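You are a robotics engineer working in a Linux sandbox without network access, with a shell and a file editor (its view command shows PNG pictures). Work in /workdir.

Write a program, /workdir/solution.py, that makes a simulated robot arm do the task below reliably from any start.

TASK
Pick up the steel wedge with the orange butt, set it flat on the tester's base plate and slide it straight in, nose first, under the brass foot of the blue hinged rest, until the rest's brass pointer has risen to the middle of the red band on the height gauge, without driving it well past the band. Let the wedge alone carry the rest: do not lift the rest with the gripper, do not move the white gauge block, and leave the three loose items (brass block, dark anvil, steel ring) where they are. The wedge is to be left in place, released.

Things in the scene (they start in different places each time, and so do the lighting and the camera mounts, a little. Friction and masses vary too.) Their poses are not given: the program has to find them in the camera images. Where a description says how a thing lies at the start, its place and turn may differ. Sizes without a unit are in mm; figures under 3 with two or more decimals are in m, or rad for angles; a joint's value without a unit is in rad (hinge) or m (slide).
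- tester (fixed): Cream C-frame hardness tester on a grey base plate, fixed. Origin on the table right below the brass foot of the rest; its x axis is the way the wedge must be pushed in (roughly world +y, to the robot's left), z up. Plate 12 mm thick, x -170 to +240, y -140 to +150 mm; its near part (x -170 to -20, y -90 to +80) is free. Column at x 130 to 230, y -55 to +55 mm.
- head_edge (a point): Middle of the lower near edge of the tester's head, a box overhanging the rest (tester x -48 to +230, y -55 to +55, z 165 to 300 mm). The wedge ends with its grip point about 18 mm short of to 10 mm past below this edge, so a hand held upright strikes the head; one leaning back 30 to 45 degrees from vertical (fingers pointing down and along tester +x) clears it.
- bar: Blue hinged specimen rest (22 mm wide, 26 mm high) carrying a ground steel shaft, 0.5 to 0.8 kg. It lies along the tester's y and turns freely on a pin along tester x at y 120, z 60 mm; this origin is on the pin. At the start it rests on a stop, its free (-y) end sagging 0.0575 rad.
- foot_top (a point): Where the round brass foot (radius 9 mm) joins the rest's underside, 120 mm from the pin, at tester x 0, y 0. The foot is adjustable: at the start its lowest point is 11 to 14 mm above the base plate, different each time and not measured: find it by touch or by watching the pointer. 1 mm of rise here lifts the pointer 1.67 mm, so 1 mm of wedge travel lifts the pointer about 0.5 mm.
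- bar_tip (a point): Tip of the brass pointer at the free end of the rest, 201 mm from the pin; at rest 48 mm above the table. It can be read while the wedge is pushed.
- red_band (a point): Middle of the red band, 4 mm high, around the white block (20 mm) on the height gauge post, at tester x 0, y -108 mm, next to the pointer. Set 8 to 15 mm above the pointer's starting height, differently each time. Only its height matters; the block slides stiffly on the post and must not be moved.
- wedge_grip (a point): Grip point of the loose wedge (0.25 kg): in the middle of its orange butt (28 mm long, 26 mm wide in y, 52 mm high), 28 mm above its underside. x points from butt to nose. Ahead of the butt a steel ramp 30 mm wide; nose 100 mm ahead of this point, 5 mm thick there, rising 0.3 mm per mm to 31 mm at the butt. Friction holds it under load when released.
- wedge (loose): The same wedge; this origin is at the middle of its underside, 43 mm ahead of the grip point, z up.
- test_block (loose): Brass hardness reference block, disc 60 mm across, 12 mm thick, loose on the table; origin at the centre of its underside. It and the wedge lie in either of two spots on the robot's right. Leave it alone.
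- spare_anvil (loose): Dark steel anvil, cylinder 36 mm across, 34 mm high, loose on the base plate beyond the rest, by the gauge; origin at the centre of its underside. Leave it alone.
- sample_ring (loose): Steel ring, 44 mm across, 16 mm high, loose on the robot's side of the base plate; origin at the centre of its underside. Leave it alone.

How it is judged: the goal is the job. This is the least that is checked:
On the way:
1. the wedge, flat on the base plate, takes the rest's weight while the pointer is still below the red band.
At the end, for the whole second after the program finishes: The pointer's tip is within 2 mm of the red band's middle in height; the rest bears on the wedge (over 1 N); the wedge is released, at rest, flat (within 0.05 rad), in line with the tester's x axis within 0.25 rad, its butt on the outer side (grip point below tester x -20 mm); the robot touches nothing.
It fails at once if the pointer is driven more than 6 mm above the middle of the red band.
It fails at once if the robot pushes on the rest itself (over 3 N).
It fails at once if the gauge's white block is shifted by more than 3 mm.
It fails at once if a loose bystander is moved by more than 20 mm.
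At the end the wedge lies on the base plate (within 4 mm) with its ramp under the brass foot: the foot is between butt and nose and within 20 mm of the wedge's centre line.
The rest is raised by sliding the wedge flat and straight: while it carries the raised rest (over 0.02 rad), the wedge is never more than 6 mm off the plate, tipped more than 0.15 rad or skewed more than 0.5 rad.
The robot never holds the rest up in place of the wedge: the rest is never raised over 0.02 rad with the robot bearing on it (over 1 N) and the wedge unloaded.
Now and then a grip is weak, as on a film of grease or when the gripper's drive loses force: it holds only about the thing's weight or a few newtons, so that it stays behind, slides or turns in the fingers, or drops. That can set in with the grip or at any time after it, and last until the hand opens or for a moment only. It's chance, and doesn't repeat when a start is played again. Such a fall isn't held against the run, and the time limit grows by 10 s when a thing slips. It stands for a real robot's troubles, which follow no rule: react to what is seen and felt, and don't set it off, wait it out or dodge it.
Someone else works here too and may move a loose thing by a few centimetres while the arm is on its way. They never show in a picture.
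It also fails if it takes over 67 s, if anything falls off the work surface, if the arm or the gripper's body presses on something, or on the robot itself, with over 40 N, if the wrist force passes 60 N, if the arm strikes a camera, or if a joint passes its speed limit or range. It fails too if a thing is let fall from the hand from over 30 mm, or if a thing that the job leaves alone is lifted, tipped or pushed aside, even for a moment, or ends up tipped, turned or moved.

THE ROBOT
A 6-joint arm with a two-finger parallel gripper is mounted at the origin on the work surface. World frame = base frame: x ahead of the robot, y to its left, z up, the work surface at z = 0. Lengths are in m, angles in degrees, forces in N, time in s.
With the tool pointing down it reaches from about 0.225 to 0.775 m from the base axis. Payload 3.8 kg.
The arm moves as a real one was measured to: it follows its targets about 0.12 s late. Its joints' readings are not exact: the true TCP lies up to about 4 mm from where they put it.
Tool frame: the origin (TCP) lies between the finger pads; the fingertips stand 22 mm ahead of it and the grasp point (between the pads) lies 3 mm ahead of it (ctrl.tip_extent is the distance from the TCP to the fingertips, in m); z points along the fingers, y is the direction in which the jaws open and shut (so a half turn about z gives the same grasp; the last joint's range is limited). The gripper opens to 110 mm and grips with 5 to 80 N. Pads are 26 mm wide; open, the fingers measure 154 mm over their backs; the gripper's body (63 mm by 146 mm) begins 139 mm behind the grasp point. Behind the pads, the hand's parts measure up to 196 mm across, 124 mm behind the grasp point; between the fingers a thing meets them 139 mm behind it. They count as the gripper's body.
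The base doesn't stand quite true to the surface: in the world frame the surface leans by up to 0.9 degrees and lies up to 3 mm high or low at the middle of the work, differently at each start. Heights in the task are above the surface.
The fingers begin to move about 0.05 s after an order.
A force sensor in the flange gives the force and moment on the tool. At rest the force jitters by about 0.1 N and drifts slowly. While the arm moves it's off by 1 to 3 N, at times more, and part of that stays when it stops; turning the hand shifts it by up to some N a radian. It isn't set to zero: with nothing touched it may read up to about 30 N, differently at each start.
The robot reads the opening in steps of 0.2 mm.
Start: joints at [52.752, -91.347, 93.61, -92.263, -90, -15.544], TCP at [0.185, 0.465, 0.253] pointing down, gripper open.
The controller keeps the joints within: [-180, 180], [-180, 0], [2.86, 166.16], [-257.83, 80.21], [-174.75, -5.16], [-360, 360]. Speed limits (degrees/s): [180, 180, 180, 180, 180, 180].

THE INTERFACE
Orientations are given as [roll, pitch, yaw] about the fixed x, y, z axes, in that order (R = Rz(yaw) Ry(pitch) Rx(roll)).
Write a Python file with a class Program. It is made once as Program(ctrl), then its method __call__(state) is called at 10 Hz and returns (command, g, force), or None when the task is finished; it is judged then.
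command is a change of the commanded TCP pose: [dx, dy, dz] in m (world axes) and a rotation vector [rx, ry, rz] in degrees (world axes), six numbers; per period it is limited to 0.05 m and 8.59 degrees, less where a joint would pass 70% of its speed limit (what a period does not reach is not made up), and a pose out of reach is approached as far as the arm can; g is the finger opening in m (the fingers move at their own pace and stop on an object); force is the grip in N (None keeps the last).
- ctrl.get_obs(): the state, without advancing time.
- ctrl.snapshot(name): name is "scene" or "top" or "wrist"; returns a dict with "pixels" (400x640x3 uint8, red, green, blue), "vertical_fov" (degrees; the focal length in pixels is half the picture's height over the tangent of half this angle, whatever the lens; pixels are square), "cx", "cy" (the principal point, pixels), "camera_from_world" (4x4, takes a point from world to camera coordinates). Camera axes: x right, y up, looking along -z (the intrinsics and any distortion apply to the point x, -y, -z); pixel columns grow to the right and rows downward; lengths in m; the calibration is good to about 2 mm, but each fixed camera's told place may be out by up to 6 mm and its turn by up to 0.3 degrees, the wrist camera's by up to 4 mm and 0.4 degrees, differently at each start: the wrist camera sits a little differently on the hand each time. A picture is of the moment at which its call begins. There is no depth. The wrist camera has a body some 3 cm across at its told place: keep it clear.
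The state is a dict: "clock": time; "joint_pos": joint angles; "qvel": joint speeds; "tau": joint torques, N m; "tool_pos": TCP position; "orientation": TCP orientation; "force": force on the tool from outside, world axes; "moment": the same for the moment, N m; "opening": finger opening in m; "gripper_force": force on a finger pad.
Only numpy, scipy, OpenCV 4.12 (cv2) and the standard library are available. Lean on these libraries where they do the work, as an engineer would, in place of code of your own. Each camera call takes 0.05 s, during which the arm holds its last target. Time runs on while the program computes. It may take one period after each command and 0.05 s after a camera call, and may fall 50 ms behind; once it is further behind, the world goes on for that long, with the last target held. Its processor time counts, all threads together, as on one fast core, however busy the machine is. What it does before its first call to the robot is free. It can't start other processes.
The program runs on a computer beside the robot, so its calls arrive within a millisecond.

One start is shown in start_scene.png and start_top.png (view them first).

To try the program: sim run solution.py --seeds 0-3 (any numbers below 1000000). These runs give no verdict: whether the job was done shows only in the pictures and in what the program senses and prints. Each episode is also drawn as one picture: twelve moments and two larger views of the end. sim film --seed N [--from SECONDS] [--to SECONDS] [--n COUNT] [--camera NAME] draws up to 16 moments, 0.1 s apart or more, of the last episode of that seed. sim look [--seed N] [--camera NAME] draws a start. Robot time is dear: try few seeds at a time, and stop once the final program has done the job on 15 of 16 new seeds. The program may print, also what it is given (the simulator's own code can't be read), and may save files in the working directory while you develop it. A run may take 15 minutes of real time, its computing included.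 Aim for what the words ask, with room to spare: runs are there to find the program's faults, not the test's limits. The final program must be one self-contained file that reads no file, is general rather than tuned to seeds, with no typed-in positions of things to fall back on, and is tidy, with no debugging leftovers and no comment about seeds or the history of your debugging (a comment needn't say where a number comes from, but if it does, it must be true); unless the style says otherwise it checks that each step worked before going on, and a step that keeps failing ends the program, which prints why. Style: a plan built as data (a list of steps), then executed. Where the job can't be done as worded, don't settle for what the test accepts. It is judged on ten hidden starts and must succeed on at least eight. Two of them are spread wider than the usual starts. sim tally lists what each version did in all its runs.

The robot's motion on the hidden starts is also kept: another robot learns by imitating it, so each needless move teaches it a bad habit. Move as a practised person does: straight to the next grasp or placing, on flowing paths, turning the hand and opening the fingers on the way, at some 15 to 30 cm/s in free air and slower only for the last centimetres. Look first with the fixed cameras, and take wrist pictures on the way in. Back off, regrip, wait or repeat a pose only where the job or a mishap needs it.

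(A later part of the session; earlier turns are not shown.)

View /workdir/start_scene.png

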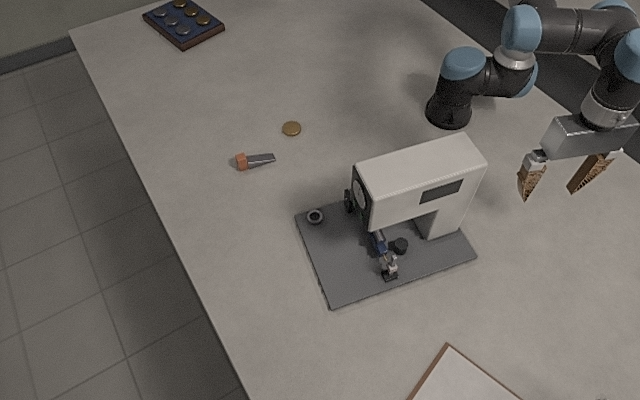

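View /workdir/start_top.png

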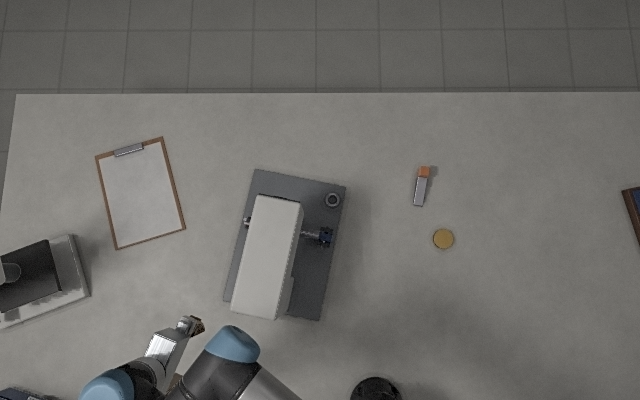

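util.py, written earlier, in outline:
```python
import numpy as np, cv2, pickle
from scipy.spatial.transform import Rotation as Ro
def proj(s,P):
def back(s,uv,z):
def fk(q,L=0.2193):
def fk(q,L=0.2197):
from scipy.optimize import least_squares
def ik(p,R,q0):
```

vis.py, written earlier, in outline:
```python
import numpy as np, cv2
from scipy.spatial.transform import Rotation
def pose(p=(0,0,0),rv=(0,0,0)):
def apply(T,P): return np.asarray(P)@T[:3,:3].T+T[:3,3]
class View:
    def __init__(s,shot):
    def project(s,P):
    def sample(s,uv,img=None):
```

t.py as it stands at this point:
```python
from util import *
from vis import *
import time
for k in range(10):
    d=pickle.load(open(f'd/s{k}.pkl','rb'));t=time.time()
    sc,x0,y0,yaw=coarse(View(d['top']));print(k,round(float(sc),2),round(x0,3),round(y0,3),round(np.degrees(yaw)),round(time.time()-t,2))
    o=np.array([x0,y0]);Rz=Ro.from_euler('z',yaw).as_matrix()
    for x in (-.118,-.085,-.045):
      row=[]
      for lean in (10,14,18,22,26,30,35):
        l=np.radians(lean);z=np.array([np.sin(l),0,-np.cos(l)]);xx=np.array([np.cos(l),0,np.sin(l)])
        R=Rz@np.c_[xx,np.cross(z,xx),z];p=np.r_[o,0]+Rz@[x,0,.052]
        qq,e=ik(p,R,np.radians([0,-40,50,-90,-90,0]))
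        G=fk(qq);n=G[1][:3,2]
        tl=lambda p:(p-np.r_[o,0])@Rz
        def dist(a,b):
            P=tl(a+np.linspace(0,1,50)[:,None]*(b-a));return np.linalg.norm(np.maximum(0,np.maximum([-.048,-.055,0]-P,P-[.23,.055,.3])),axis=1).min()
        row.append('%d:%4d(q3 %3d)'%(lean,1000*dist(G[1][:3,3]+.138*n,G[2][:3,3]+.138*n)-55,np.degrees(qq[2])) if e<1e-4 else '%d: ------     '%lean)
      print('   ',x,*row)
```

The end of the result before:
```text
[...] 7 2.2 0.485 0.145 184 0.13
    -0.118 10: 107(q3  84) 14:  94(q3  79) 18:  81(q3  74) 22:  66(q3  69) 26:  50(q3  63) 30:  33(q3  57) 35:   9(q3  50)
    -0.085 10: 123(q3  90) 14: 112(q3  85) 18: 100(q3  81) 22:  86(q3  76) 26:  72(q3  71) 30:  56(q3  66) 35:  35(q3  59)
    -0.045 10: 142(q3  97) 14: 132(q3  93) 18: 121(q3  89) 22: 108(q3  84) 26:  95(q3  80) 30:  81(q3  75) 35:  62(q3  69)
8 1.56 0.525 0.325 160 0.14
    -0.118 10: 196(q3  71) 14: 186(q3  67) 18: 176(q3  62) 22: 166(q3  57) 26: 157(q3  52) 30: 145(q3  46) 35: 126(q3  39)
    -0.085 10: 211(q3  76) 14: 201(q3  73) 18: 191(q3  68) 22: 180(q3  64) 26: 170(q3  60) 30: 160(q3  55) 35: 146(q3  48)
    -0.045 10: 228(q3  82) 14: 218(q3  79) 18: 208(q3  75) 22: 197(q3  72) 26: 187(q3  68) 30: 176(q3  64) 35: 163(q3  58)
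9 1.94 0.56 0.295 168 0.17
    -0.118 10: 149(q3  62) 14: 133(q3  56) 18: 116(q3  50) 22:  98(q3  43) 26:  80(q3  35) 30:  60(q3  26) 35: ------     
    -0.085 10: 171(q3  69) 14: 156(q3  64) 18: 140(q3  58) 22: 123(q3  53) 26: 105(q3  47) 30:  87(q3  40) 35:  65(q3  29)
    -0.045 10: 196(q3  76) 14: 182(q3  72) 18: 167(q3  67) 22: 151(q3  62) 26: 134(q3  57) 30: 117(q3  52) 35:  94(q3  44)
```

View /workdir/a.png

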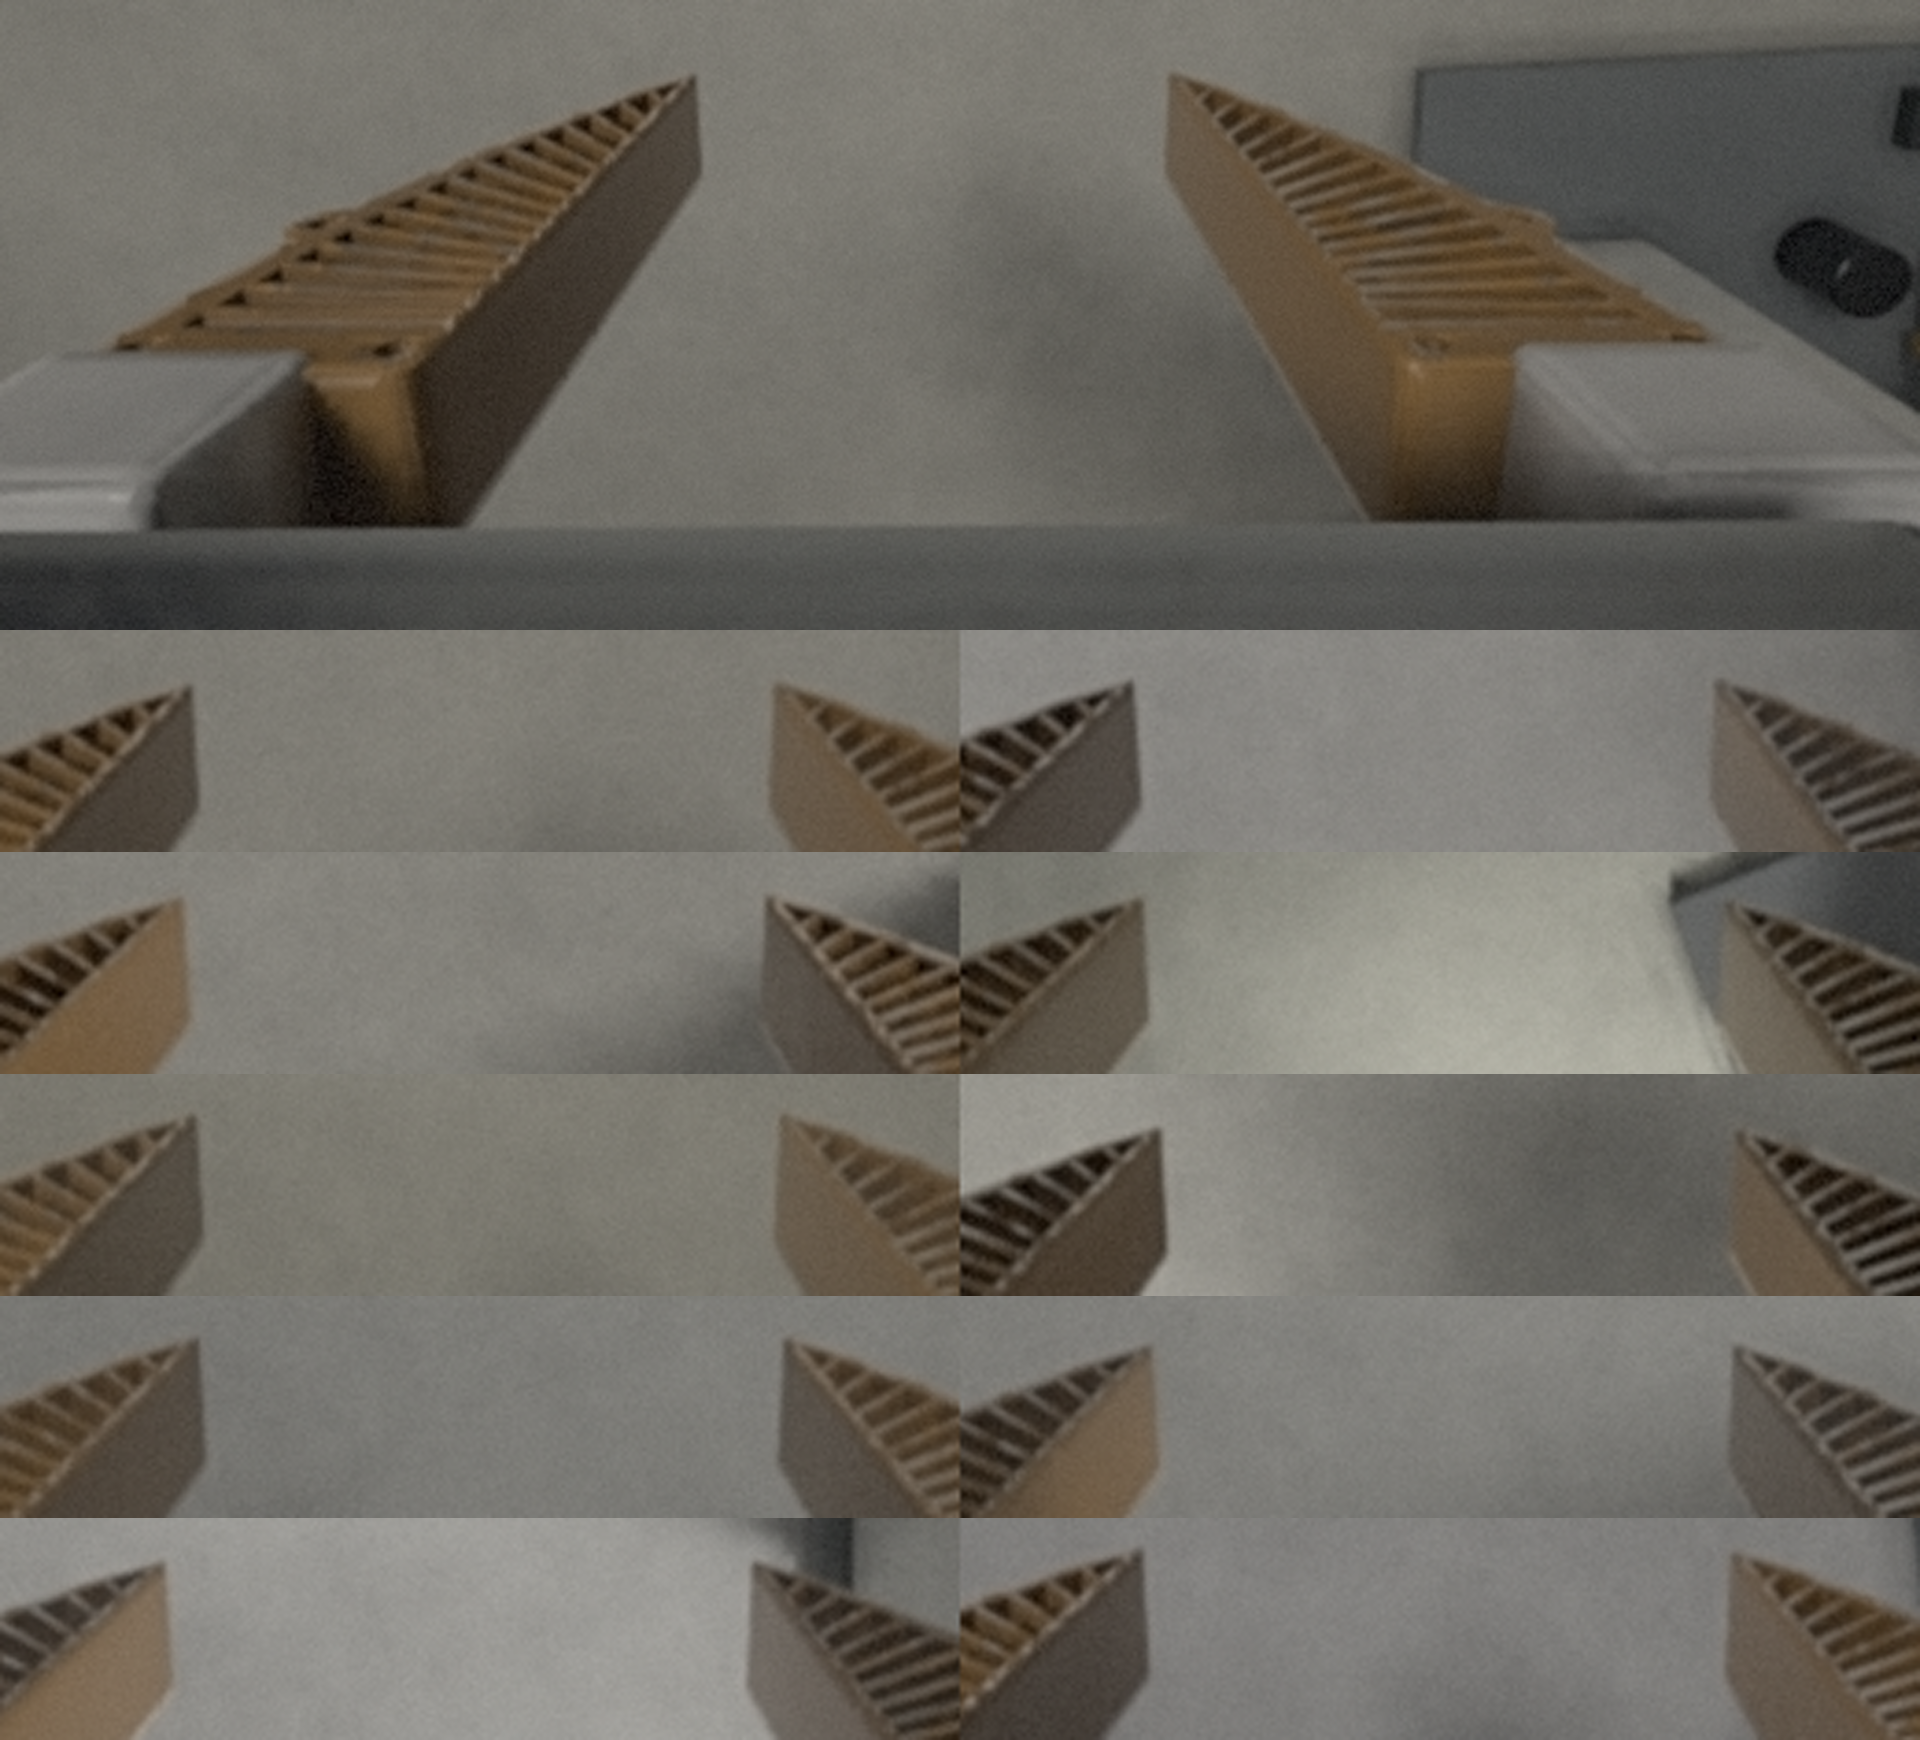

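```bash
cd /workdir; cat >> vis.py <<'E'
from scipy.spatial import ConvexHull
class Solid:
    EDGES=[(a,a|b) for a in range(8) for b in (1,2,4) if not a&b]
    def __init__(s,corners):
        s.corners=np.array(corners,float)*MM
        s.planes=np.unique(ConvexHull(s.corners).equations.round(6),axis=0)
    def hides(s,eye,P,grow):
        n,d=s.planes[:,:3],s.planes[:,3]-grow
        a=eye@n.T+d;b=(P-eye)@n.T
        t=-a/np.where(np.abs(b)<1e-12,1e-12,b)
        enter=np.where(b<0,t,0).max(1);leave=np.where(b>=0,t,1).min(1)
        return enter<np.minimum(leave,1)
    def edges(s): return [(s.corners[a],s.corners[b]) for a,b in s.EDGES]
def box(x,y,z): return Solid([(a,b,c) for a in x for b in y for c in z])
class Model:
    def __init__(s,solids,edges,step):
        s.solids=solids;P=[];D=[]
        for a,b in edges:
            L=np.linalg.norm(b-a);n=int(np.clip(L/step,2,16))
            P+=[a+(b-a)*(i+1)/(n+1) for i in range(n)];D+=[(b-a)/L]*n
        s.P=np.array(P);s.D=np.array(D)
BUTT=box((-14,14),(-13,13),(0,52))
RAMP=Solid([(x,y,z) for x,h in((14,30.8),(100,5)) for y in(-15,15) for z in(0,h)])
WEDGE=Model([BUTT,RAMP],BUTT.edges()+RAMP.edges(),.005)
PLATE=box((-170,240),(-140,150),(0,12));HEAD=box((-48,230),(-55,55),(165,300));COLUMN=box((130,230),(-55,55),(12,165))
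TESTER=Model([PLATE,HEAD,COLUMN],PLATE.edges()+HEAD.edges(),.015)
def visible(view,model,T,blockers):
    eye=apply(np.linalg.inv(T),view.eye);ok=np.ones(len(model.P),bool)
    for so in model.solids: ok&=~so.hides(eye,model.P,-.0003)
    W=apply(T,model.P)
    for so,B in blockers:
        Bi=np.linalg.inv(B);ok&=~so.hides(apply(Bi,view.eye),apply(Bi,W),.002)
    uv=view.project(W)
    return ok&(uv>4).all(1)&(uv<[635,395]).all(1)
def find_edges(view,P,D,reach):
    uv=view.project(P);t=view.project(P+1e-3*D)-uv;t/=np.linalg.norm(t,axis=1,keepdims=True)+1e-9
    n=t[:,::-1]*[1,-1];k=np.arange(-reach-1,reach+1.1,.5)
    line=uv[:,None]+k[:,None]*n[:,None]
    prof=np.log(sum(view.sample(line+o*t[:,None]) for o in(-1.5,0,1.5))/3+15)
    d=prof[:,2:]-prof[:,:-2];m=d.mean(2,keepdims=True)
    g=np.sqrt(m[...,0]**2+3*((d-m)**2).sum(2));k=k[1:-1]
    peak=(g[:,1:-1]>=g[:,:-2])&(g[:,1:-1]>g[:,2:])
    i=(peak*np.minimum(g[:,1:-1],.3)*np.exp(-(k[1:-1]/reach)**2)).argmax(1)+1;r=np.arange(len(P))
    a,b,c=g[r,i-1],g[r,i],g[r,i+1]
    off=k[i]+.25*(a-c)/np.minimum(a-2*b+c,-1e-6)*peak[r,i-1]
    return uv,n,off,b*peak[r,i-1]
def fit(views,model,T0,sigma,reaches,blockers=(),start=None):
    T=T0 if start is None else start
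    ok=[visible(v,model,T,blockers) for v in views]
    for reach in reaches:
        J=[];r=[];w=[]
        for v,o in zip(views,ok):
            if not o.any(): continue
            P=model.P[o];W=apply(T,P)
            uv,n,off,g=find_edges(v,W,model.D[o]@T[:3,:3].T,reach)
            G=np.stack([((v.project(W+1e-4*T[:3,i])-uv)*n).sum(1)/1e-4 for i in range(3)],1)
            J.append(np.c_[G,np.cross(P,G)]);r.append(off);w.append(np.clip((g-.02)/.08,0,1))
        if not J: return T,0.,0
        J,r,w=map(np.concatenate,(J,r,w))
        E=np.linalg.inv(T0)@T;e=np.r_[E[:3,3],Rotation.from_matrix(E[:3,:3]).as_rotvec()]
        x=np.zeros(6);L=np.diag(1/np.square(sigma))
        for _ in range(4):
            ww=w/(1+((r-J@x)/(.3*reach))**2)
            x=np.linalg.solve(J.T@(J*ww[:,None])+L,J.T@(ww*r)-L@e)
        T=T@pose(x[:3],x[3:])
    return T,float(np.mean(w*(np.abs(r-J@x)<1))),len(r)
def draw(view,items,sc=3,blockers=()):
    im=cv2.resize(np.clip(view.rgb[...,::-1]*1.4,0,255).astype('u1'),None,fx=sc,fy=sc,interpolation=cv2.INTER_CUBIC)
    for m,T in items:
        for p in view.project(apply(T,m.P[visible(view,m,T,blockers)])): cv2.circle(im,tuple(np.round(((p+.5)*sc-.5)*4).astype(int)),4,(0,255,0),-1,cv2.LINE_AA,2)
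    return im
def orange(rgb):
    r,g,b=cv2.split(cv2.blur(rgb,(2,2)))
    return (r>1.42*g)&(r-g>2*(g-b)*.6)&(r>45)
def finger(sd,op): return Solid([(x,sd*(op/2+y),z) for x in(-13,13) for z,t in((22,1),(-100,36)) for y in (0,t)])
def tool(st): return pose(st['tool_pos'],Rotation.from_euler('xyz',st['orientation'],True).as_rotvec())
E
cat > t.py <<'E'
from util import *
from vis import *
import time
o=[]
for k in range(10):
    d=pickle.load(open(f'd/s{k}.pkl','rb'));t=time.time()
    top,sc,wr=[View(d[n]) for n in('top','scene','wrist')]
    _,x0,y0,yaw=coarse(top);T0=pose((x0,y0,0),(0,0,yaw))
    for vs in ([top],[sc],[top,sc]):
        T,q,n=fit(vs,TESTER,T0,[.02,.02,.002,.005,.005,.1],(6,4,3,2));print(k,T[:3,3],np.degrees(np.arctan2(T[1,0],T[0,0])).round(2),round(q,2),n)
    n,l,s,c=cv2.connectedComponentsWithStats(orange(top.rgb).astype('u1'))
    for i in range(1,n):
        if s[i,4]>25: print('    ',s[i],top.rgb[l==i].mean(0))
    op=d['st']['opening']*1000
    ed=[]
    for sd in(-1,1):
        p=lambda x,z:np.array([x,sd*op/2,z])*MM
        ed+=[(p(-13,22),p(13,22)),(p(13,22),p(13,-70)),(p(-13,22),p(-13,-70))]
    F=Model([],ed,.003);H=tool(d['st'])
    H2,q,n=fit([wr],F,H,[.003]*3+[.004]*3,(10,8,5,3,2))
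    E=np.linalg.inv(H)@H2;print('   fingers',E[:3,3]*1000,Ro.from_matrix(E[:3,:3]).as_rotvec(True),q)
    if k<3:o.append(np.hstack([draw(wr,[(F,H2)])[600:1150,360:1560],draw(top,[(TESTER,T)])[400:950,600:1400]]))
print(np.linalg.inv(H)@np.linalg.inv(wr.T))
cv2.imwrite('a.png',np.vstack(o))
E
python3 t.py
```

View /workdir/a.png

```text
0 [0.5648 0.1262 0.0019] 161.05 0.73 147
0 [ 0.5498  0.123  -0.0021] 160.83 0.83 156
0 [0.5585 0.1279 0.006 ] 160.86 0.72 303
     [410 172   7   7  39] [126.3846  85.0256  62.2051]
     [616 196  10  24  66] [50.0606 34.3788 25.9848]
   fingers [ 1.2559 -1.2331 -1.7127] [-0.2729  0.0422 -0.1473] 0.9358903169631958
1 [ 0.5703  0.2257 -0.0016] 174.1 0.92 181
1 [ 0.5785  0.2174 -0.0027] 174.78 0.69 174
1 [0.5706 0.2244 0.0035] 174.01 0.59 355
     [425 172   8   9  57] [129.1579  86.0526  65.7368]
   fingers [ 0.7548  2.46   -1.1425] [-0.162   0.0177 -0.114 ] 0.9194276928901672
2 [0.5848 0.2622 0.0012] 166.73 0.69 195
2 [ 0.5801  0.263  -0.0028] 166.1 0.81 174
2 [ 0.5807  0.2631 -0.0027] 166.18 0.65 369
     [434 184   6   8  38] [124.5263  84.1579  61.5526]
     [626 231   6  18  30] [49.     33.3667 25.7667]
   fingers [-0.4999  0.5847 -1.4682] [-0.0967  0.0706 -0.1104] 0.8929780125617981
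3 [0.4864 0.2492 0.0003] -179.29 0.75 137
3 [ 0.4911  0.249  -0.0027] -179.45 0.74 176
3 [ 0.4906  0.2495 -0.0016] -179.46 0.66 313
     [607 207  19  59 172] [52.7791 35.3198 27.3256]
     [428 227   8   6  40] [162.975 111.175  83.15 ]
   fingers [-0.0505  0.9362 -1.0872] [0.0543 0.0179 0.0552] 0.8790780901908875
4 [0.6337 0.2122 0.0002] -179.39 0.9 178
4 [ 0.6262  0.2152 -0.0046] -179.73 0.7 174
4 [ 0.6311  0.2143 -0.0031] -179.1 0.62 352
     [610 188  25  57 153] [49.9281 32.9673 25.5163]
     [412 224   8   7  45] [145.0667  96.8     72.6222]
   fingers [-0.9798 -1.9658 -1.4524] [-0.0683  0.0263 -0.0086] 0.8222400546073914
5 [ 0.5652  0.1711 -0.0006] 161.36 0.83 148
5 [ 0.5686  0.1691 -0.0014] 161.42 0.77 156
5 [ 0.5672  0.1702 -0.0003] 161.24 0.7 304
     [424 245   9   8  56] [160.1786 105.25    80.0893]
   fingers [ 2.1836 -1.854   0.7016] [ 0.0263  0.0319 -0.0482] 0.8854786157608032
6 [0.6209 0.164  0.0024] 167.41 0.83 178
6 [ 0.6108  0.1589 -0.0026] 167.07 0.68 174
6 [0.6168 0.1644 0.0033] 167.61 0.54 352
   fingers [-0.709  -2.4616 -2.1793] [0.0713 0.0376 0.0353] 0.8836482763290405
7 [ 0.4835  0.1451 -0.0004] -177.15 0.89 102
7 [ 0.4878  0.1454 -0.0013] -177.5 0.69 176
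7 [ 0.4856  0.1444 -0.004 ] -177.61 0.65 278
     [48 34 24  5 66] [46.4848 31.3939 19.8788]
     [  71   34  569   19 3289] [50.0587 33.7297 21.3725]
     [422 223   8   8  44] [132.7955  89.1136  70.1364]
   fingers [ 1.5377 -0.6789 -1.0508] [ 0.126  -0.1453  0.0326] 0.8423187136650085
8 [ 0.5276  0.3383 -0.0018] 161.81 0.72 139
8 [ 0.527   0.3359 -0.0016] 161.54 0.71 174
8 [ 0.5277  0.3376 -0.0013] 161.7 0.68 313
     [549   5  49   7 133] [55.812  38.812  28.1053]
     [599   5  10   6  28] [55.0714 38.4286 27.8929]
     [607   6  21   7  64] [54.6719 38.0938 27.9375]
   fingers [-1.0408  3.5004 -3.0192] [-0.1538  0.0937 -0.0229] 0.9200769662857056
9 [0.5602 0.2964 0.0004] 170.16 0.7 153
9 [ 0.5689  0.2905 -0.0025] 170.29 0.72 174
9 [0.5688 0.2939 0.0016] 169.89 0.61 327
     [437 236   8   7  41] [121.6585  81.6098  67.1463]
   fingers [-3.0574  0.3033 -2.8928] [0.0733 0.0882 0.0562] 0.9330500364303589
[[-0.0003 -0.9763 -0.2166 -0.0708]
 [-1.      0.0003 -0.0002 -0.0068]
 [ 0.0003  0.2166 -0.9763 -0.1992]
 [ 0.      0.      0.      1.    ]]
```

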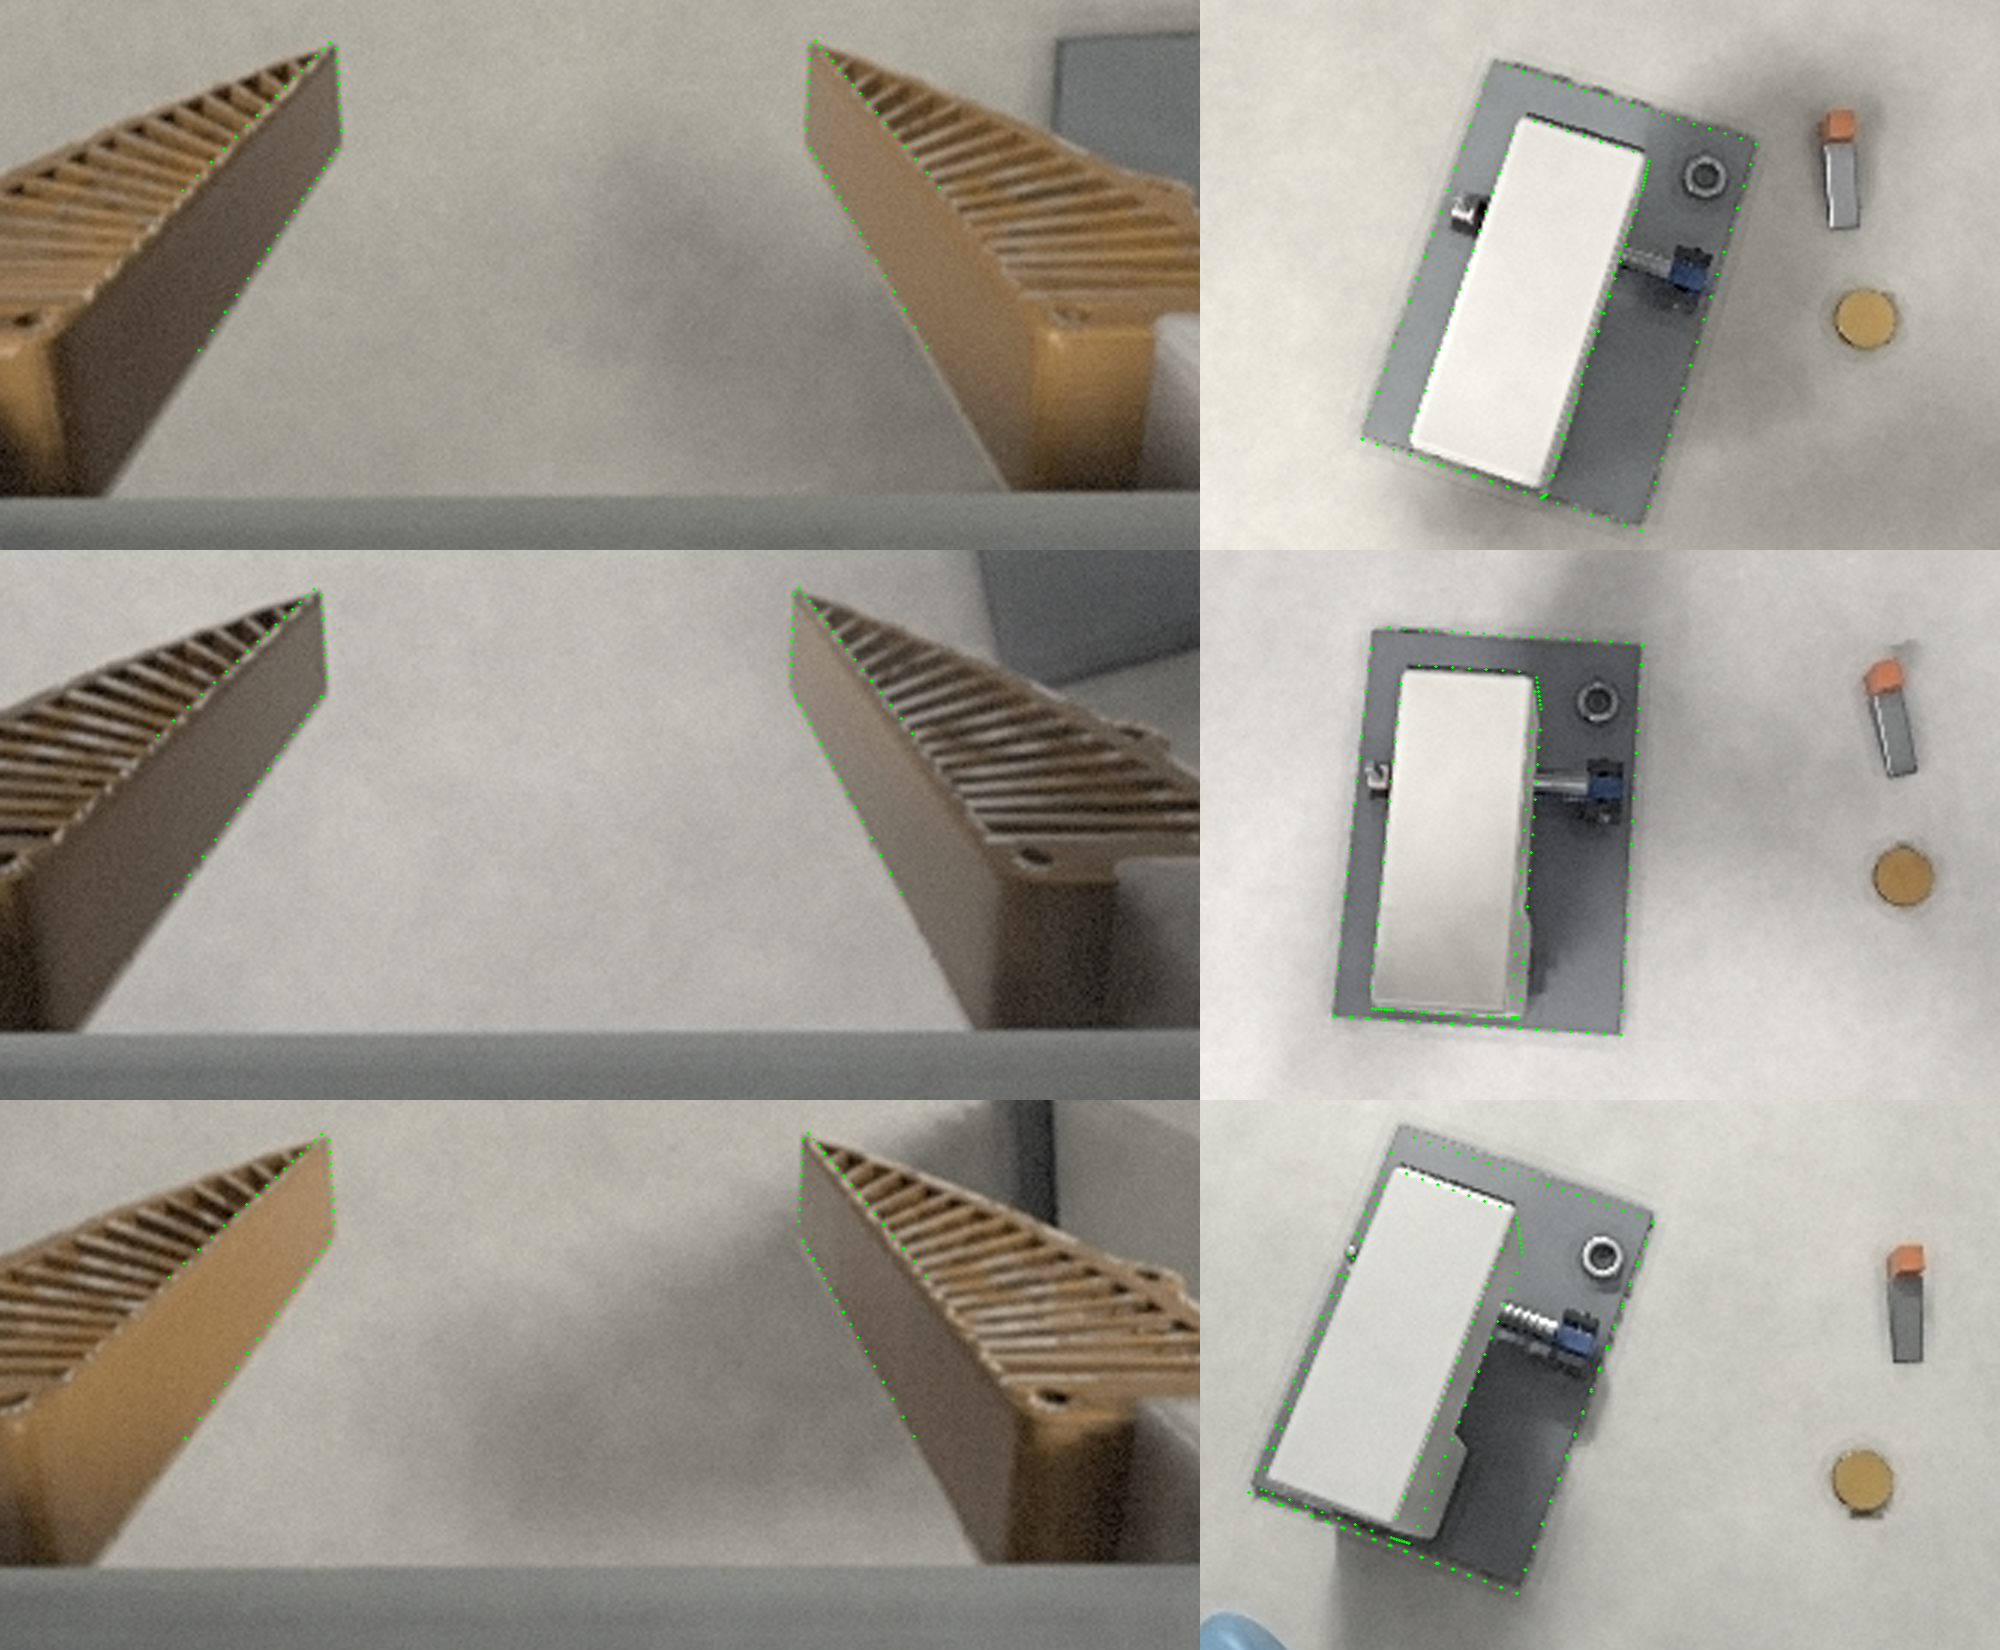

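```bash
cd /workdir; cat > mot.py <<'E'
def orange(rgb):
    r,g,b=cv2.split(cv2.blur(rgb,(2,2)))
    return (r>1.28*g)&(r-g>1.15*(g-b))&(r>.45*np.median(rgb[::8,::8,0]))
def ray_to(view,uv,z):
    d=view.T[:3,:3].T@np.r_[(np.asarray(uv)-view.c)*[1,-1]/view.f,-1]
    return view.eye+d*(z-view.eye[2])/d[2]
def find_wedge(view,blockers=(),near=None):
    n,l,s,c=cv2.connectedComponentsWithStats(orange(view.rgb).astype('u1'))
    best=(None,0)
    for i in range(1,n):
        p=ray_to(view,c[i],.04);area=s[i,4]*(np.linalg.norm(p-view.eye)/view.f)**2
        if not 3e-4<area<4e-3 or np.hypot(*p[:2])>.85: continue
        if near is not None and np.linalg.norm((p-near)[:2])>.1: continue
        sc=[]
        yaws=np.radians(np.arange(0,360,6))
        for yaw in yaws:
            T=pose((p[0],p[1],0),(0,0,yaw));m=WEDGE.P[:,0]>.03
            g=find_edges(view,apply(T,WEDGE.P[m][::4]),WEDGE.D[m][::4]@T[:3,:3].T,3)[3];sc.append(np.minimum(g,.2).mean())
        T=pose((p[0],p[1],0),(0,0,yaws[np.argmax(sc)]))
        T,q,_=fit([view],WEDGE,T,[.01,.01,.002,.005,.005,.2],(3,2,2),blockers)
        if q>best[1]:best=(T,q)
    return best
def hand_at(lean,x=-.009,z=.033):
    s,c=np.sin(lean),np.cos(lean);T=np.eye(4);T[:3,:3]=[[c,0,s],[0,-1,0],[s,0,-c]];T[:3,3]=np.array([x,0,z])-.003*T[:3,2];return T
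def level(T): return pose(T[:3,3],(0,0,np.arctan2(T[1,0],T[0,0])))
def trajectory(poses,speeds,acc=.6):
    R0=poses[0][:3,:3]
    X=np.array([np.r_[T[:3,3],.2*Rotation.from_matrix(T[:3,:3]@R0.T).as_rotvec(),v] for T,v in zip(poses,speeds)])
    pts=[X[:1]];u=np.linspace(0,1,30)[1:,None]
    for a,b,c in zip(X,X[1:],X[2:]):
        la,lc=np.linalg.norm((a-b)[:6]),np.linalg.norm((c-b)[:6]);r=min(la/2,lc/2,.08)
        p,q=b+(a-b)*r/la,b+(c-b)*r/lc
        pts+=[pts[-1][-1]*(1-u)+p*u,p*(1-u)**2+2*u*(1-u)*b+q*u**2]
    X=np.vstack(pts+[pts[-1][-1]*(1-u)+X[-1]*u])
    X=X[np.r_[True,np.linalg.norm(np.diff(X[:,:6],axis=0),axis=1)>1e-7]]
    d=np.diff(X[:,:6],axis=0);ds=np.linalg.norm(d,axis=1);v=X[:,6].copy()
    bend=np.linalg.norm(np.diff(d/ds[:,None],axis=0),axis=1)/ds[1:]
    v[1:-1]=np.minimum(v[1:-1],np.sqrt(1.5*acc/(bend+1e-6)));v[0]=v[-1]=0
    for i in range(len(ds)): v[i+1]=min(v[i+1],np.sqrt(v[i]**2+2*acc*ds[i]))
    for i in reversed(range(len(ds))): v[i]=min(v[i],np.sqrt(v[i+1]**2+2*acc*ds[i]))
    t=np.r_[0,np.cumsum(2*ds/(v[1:]+v[:-1]))];n=int(np.ceil(t[-1]/.1))
    Y=np.stack([np.interp(np.linspace(0,t[-1],n+1)[1:],t,x) for x in X.T],1)
    return [pose(y[:3],y[3:6]/.2)@pose(rv=Rotation.from_matrix(R0).as_rotvec()) for y in Y]
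E
cat > exp_tail.py <<'E'
import pickle,os
inv=np.linalg.inv
class Program:
    def __init__(s,ctrl):
        s.c=ctrl;s.g=s.run();s.log=[];s.pics=[];s.op=.11;s.F=40;s.cal=np.eye(4);s.tag=''
    def __call__(s,st):
        s.st=st;r=next(s.g,None)
        s.log.append((s.tag,st,s.cmd.copy()))
        if r is None: pickle.dump(dict(log=s.log,pics=s.pics,cal=s.cal,tester=s.tester,wedge=s.wedge),open('e%d.pkl'%len([f for f in os.listdir('.') if f.startswith('e') and f.endswith('pkl')]),'wb'))
        return r
    def go(s,T):
        d=np.r_[T[:3,3]-s.cmd[:3,3],Rotation.from_matrix(T[:3,:3]@s.cmd[:3,:3].T).as_rotvec(True)];s.cmd=T;return d,s.op,s.F
    def look(s,name='wrist'):
        st=s.c.get_obs();sh=s.c.snapshot(name);s.pics.append((s.tag,name,st,sh));v=View(sh);v.H=tool(st)
        if name=='wrist':
            v.T=v.T@v.H@s.cal@inv(v.H);v.eye=inv(v.T)[:3,3];v.block=[(finger(sd,st['opening']*1e3),v.H) for sd in(-1,1)]
        return v
    def run(s):
        s.cmd=tool(s.st);s.tag='start'
        top,sc,wr=s.look('top'),s.look('scene'),s.look()
        _,x0,y0,yaw=coarse(top);T0=pose((x0,y0,0),(0,0,yaw))
        T,q,n=fit([top],TESTER,T0,[.02,.02,.001,.002,.002,.1],(6,4,3,2));s.tester=Te=level(T)
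        W,q=find_wedge(top);W=level(W);print(W[:3,3],q)
        op=s.st['opening']*1000;ed=[]
        for sd in(-1,1):
            p=lambda x,z:np.array([x,sd*op/2,z])*MM
            ed+=[(p(-13,21),p(13,21)),(p(13,21),p(13,-70)),(p(-13,21),p(-13,-70))]
        H2,q,n=fit([wr],Model([],ed,.003),wr.H,[.003]*3+[.004]*3,(10,8,5,3,2));s.cal=inv(wr.H)@H2
        G=hand_at(np.radians(22));s.op=.07;s.tag='approach'
        g=W@G;pre=g@pose((0,0,-.08));a=s.cmd[:3,3]
        line=a+np.linspace(0,1,100)[:,None]*(pre[:3,3]-a);L=apply(inv(Te),line)[:,:2]
        over=np.flatnonzero(np.linalg.norm(np.maximum(0,np.maximum([-.048,-.055]-L,L-[.23,.055])),axis=1)<.11)
        rv=Rotation.from_matrix(g[:3,:3]@s.cmd[:3,:3].T).as_rotvec();way=[s.cmd]
        for i in over[[0,-1]]:
            T=pose(rv=rv*i/99)@s.cmd;T[:3,3]=[*line[i,:2],.36];way.append(T)
        path=trajectory(way+[pre,g],[.28,.28,.28,.18,.05]);D=np.eye(4);W0=W;cur=np.zeros(6)
        for k,T in enumerate(path):
            dist=np.linalg.norm(T[:3,3]-g[:3,3])
            if dist<.3 and k%2==0:
                v=s.look();W2,q,n=fit([v],WEDGE,level(W),[.01,.01,.003,.005,.005,.1],(8,5,3,2),v.block)
                print(round(dist,3),W2[:3,3],np.degrees(np.arctan2(W2[1,0],W2[0,0])),q,n)
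                if q>.4 and dist>.02:W=level(W2)
            E=inv(W0)@W;cur+=.4*(np.r_[E[:3,3],Rotation.from_matrix(E[:3,:3]).as_rotvec()]-cur)
            yield s.go(W0@pose(cur[:3],cur[3:])@inv(W0)@T)
        s.wedge=W;s.tag='close'
        yield s.go(W@G)
        yield s.go(W@G)
        s.look();s.op=0;s.F=60
        for i in range(8): yield s.go(s.cmd)
        s.look();s.tag='carry'
        at=lambda x,y,z:Te@pose((x,y,z))@G
        for k,T in enumerate(trajectory([s.cmd,pose((0,0,.06))@s.cmd,at(-.135,.16,.085),at(-.125,.04,.08),at(-.118,0,.045),at(-.118,0,.022)],[.15,.2,.25,.2,.12,.04])):
            if k%2==0:s.look()
            yield s.go(T)
        s.tag='down'
        for i in range(3): yield s.go(s.cmd)
        f0=s.st['force'].copy();s.look()
        for i in range(30):
            if s.st['force'][2]-f0[2]>4: break
            yield s.go(pose((0,0,-.0007))@s.cmd)
        s.tag='seated'
        for i in range(4): yield s.go(s.cmd)
        s.tag='push'
        for i in range(31):
            s.look()
            if i%5==0:s.look('scene')
            if np.linalg.norm(s.st['force']-f0)>35:break
            yield s.go(pose(Te[:3,0]*.002+[0,0,np.clip((s.st['force'][2]-f0[2]-3)*.00002,-.0002,.0002)])@s.cmd)
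        s.tag='open'
        for i in range(3): yield s.go(s.cmd)
        s.look();s.op=.045
        for i in range(5): yield s.go(s.cmd)
        s.look();s.tag='retreat';up=s.cmd@pose((0,0,-.05))
        for k,T in enumerate(trajectory([s.cmd,up,pose(Te[:3,:3]@[-.015,.06,.04])@up],[.1,.15,.15])):
            if k%2==0:s.look()
            yield s.go(T)
        for i in range(3): yield s.go(s.cmd)
        s.look();s.look('scene')
E
cat vis.py mot.py exp_tail.py > explore.py; sim run explore.py --seeds 0; ls pics
```

```text
seed 0: ran (21.4 s, 0.15 s of it while the program computed)
  peaks (forces smoothed over 0.04 s; joint_speed as a share of its limit): {'wrist_N': 7.36, 'joint_speed': 0.33}
  printed:
    [ 6.77881144e-01 -1.52138637e-01 -1.11362179e-04] 0.9382686018943787
    0.269 [ 6.71381758e-01 -1.51771224e-01 -5.46002984e-04] -176.907117660709 0.7067643404006958 122
    0.222 [ 0.67119766 -0.15134526 -0.00091356] -176.39746128395882 0.7073806524276733 121
    0.179 [ 0.67060868 -0.15111365 -0.00178642] -176.05010996654963 0.7190504670143127 121
    0.14 [ 0.66967282 -0.15102759 -0.00285595] -176.15532844519882 0.7597695589065552 121
    0.105 [ 0.66988836 -0.15042579 -0.00216912] -175.89960173203323 0.7749762535095215 121
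    0.073 [ 0.66903542 -0.14996134 -0.00233475] -175.81127929010327 0.9039034843444824 110
    0.045 [ 0.66652599 -0.15074944 -0.00443017] -176.46234361991915 0.7518335580825806 98
    0.024 [ 0.66514218 -0.15036212 -0.00529876] -176.02870347890575 0.7511001825332642 95
    0.009 [ 0.66544614 -0.15045106 -0.00455185] -176.42587183312676 0.7190341949462891 89
    0.0 [ 0.66525623 -0.15022041 -0.00427333] -176.282063080346 0.744717538356781 89
seed 0 drawn, picture: /workdir/pics/film_11_0.png
1 run
film_11_0.png
look_1.png
look_10.png
look_11.png
look_12.png
look_13.png
look_14.png
look_15.png
look_16.png
look_17.png
look_18.png
look_19.png
look_2.png
look_3.png
look_4.png
look_5.png
look_6.png
look_7.png
look_8.png
look_9.png
```

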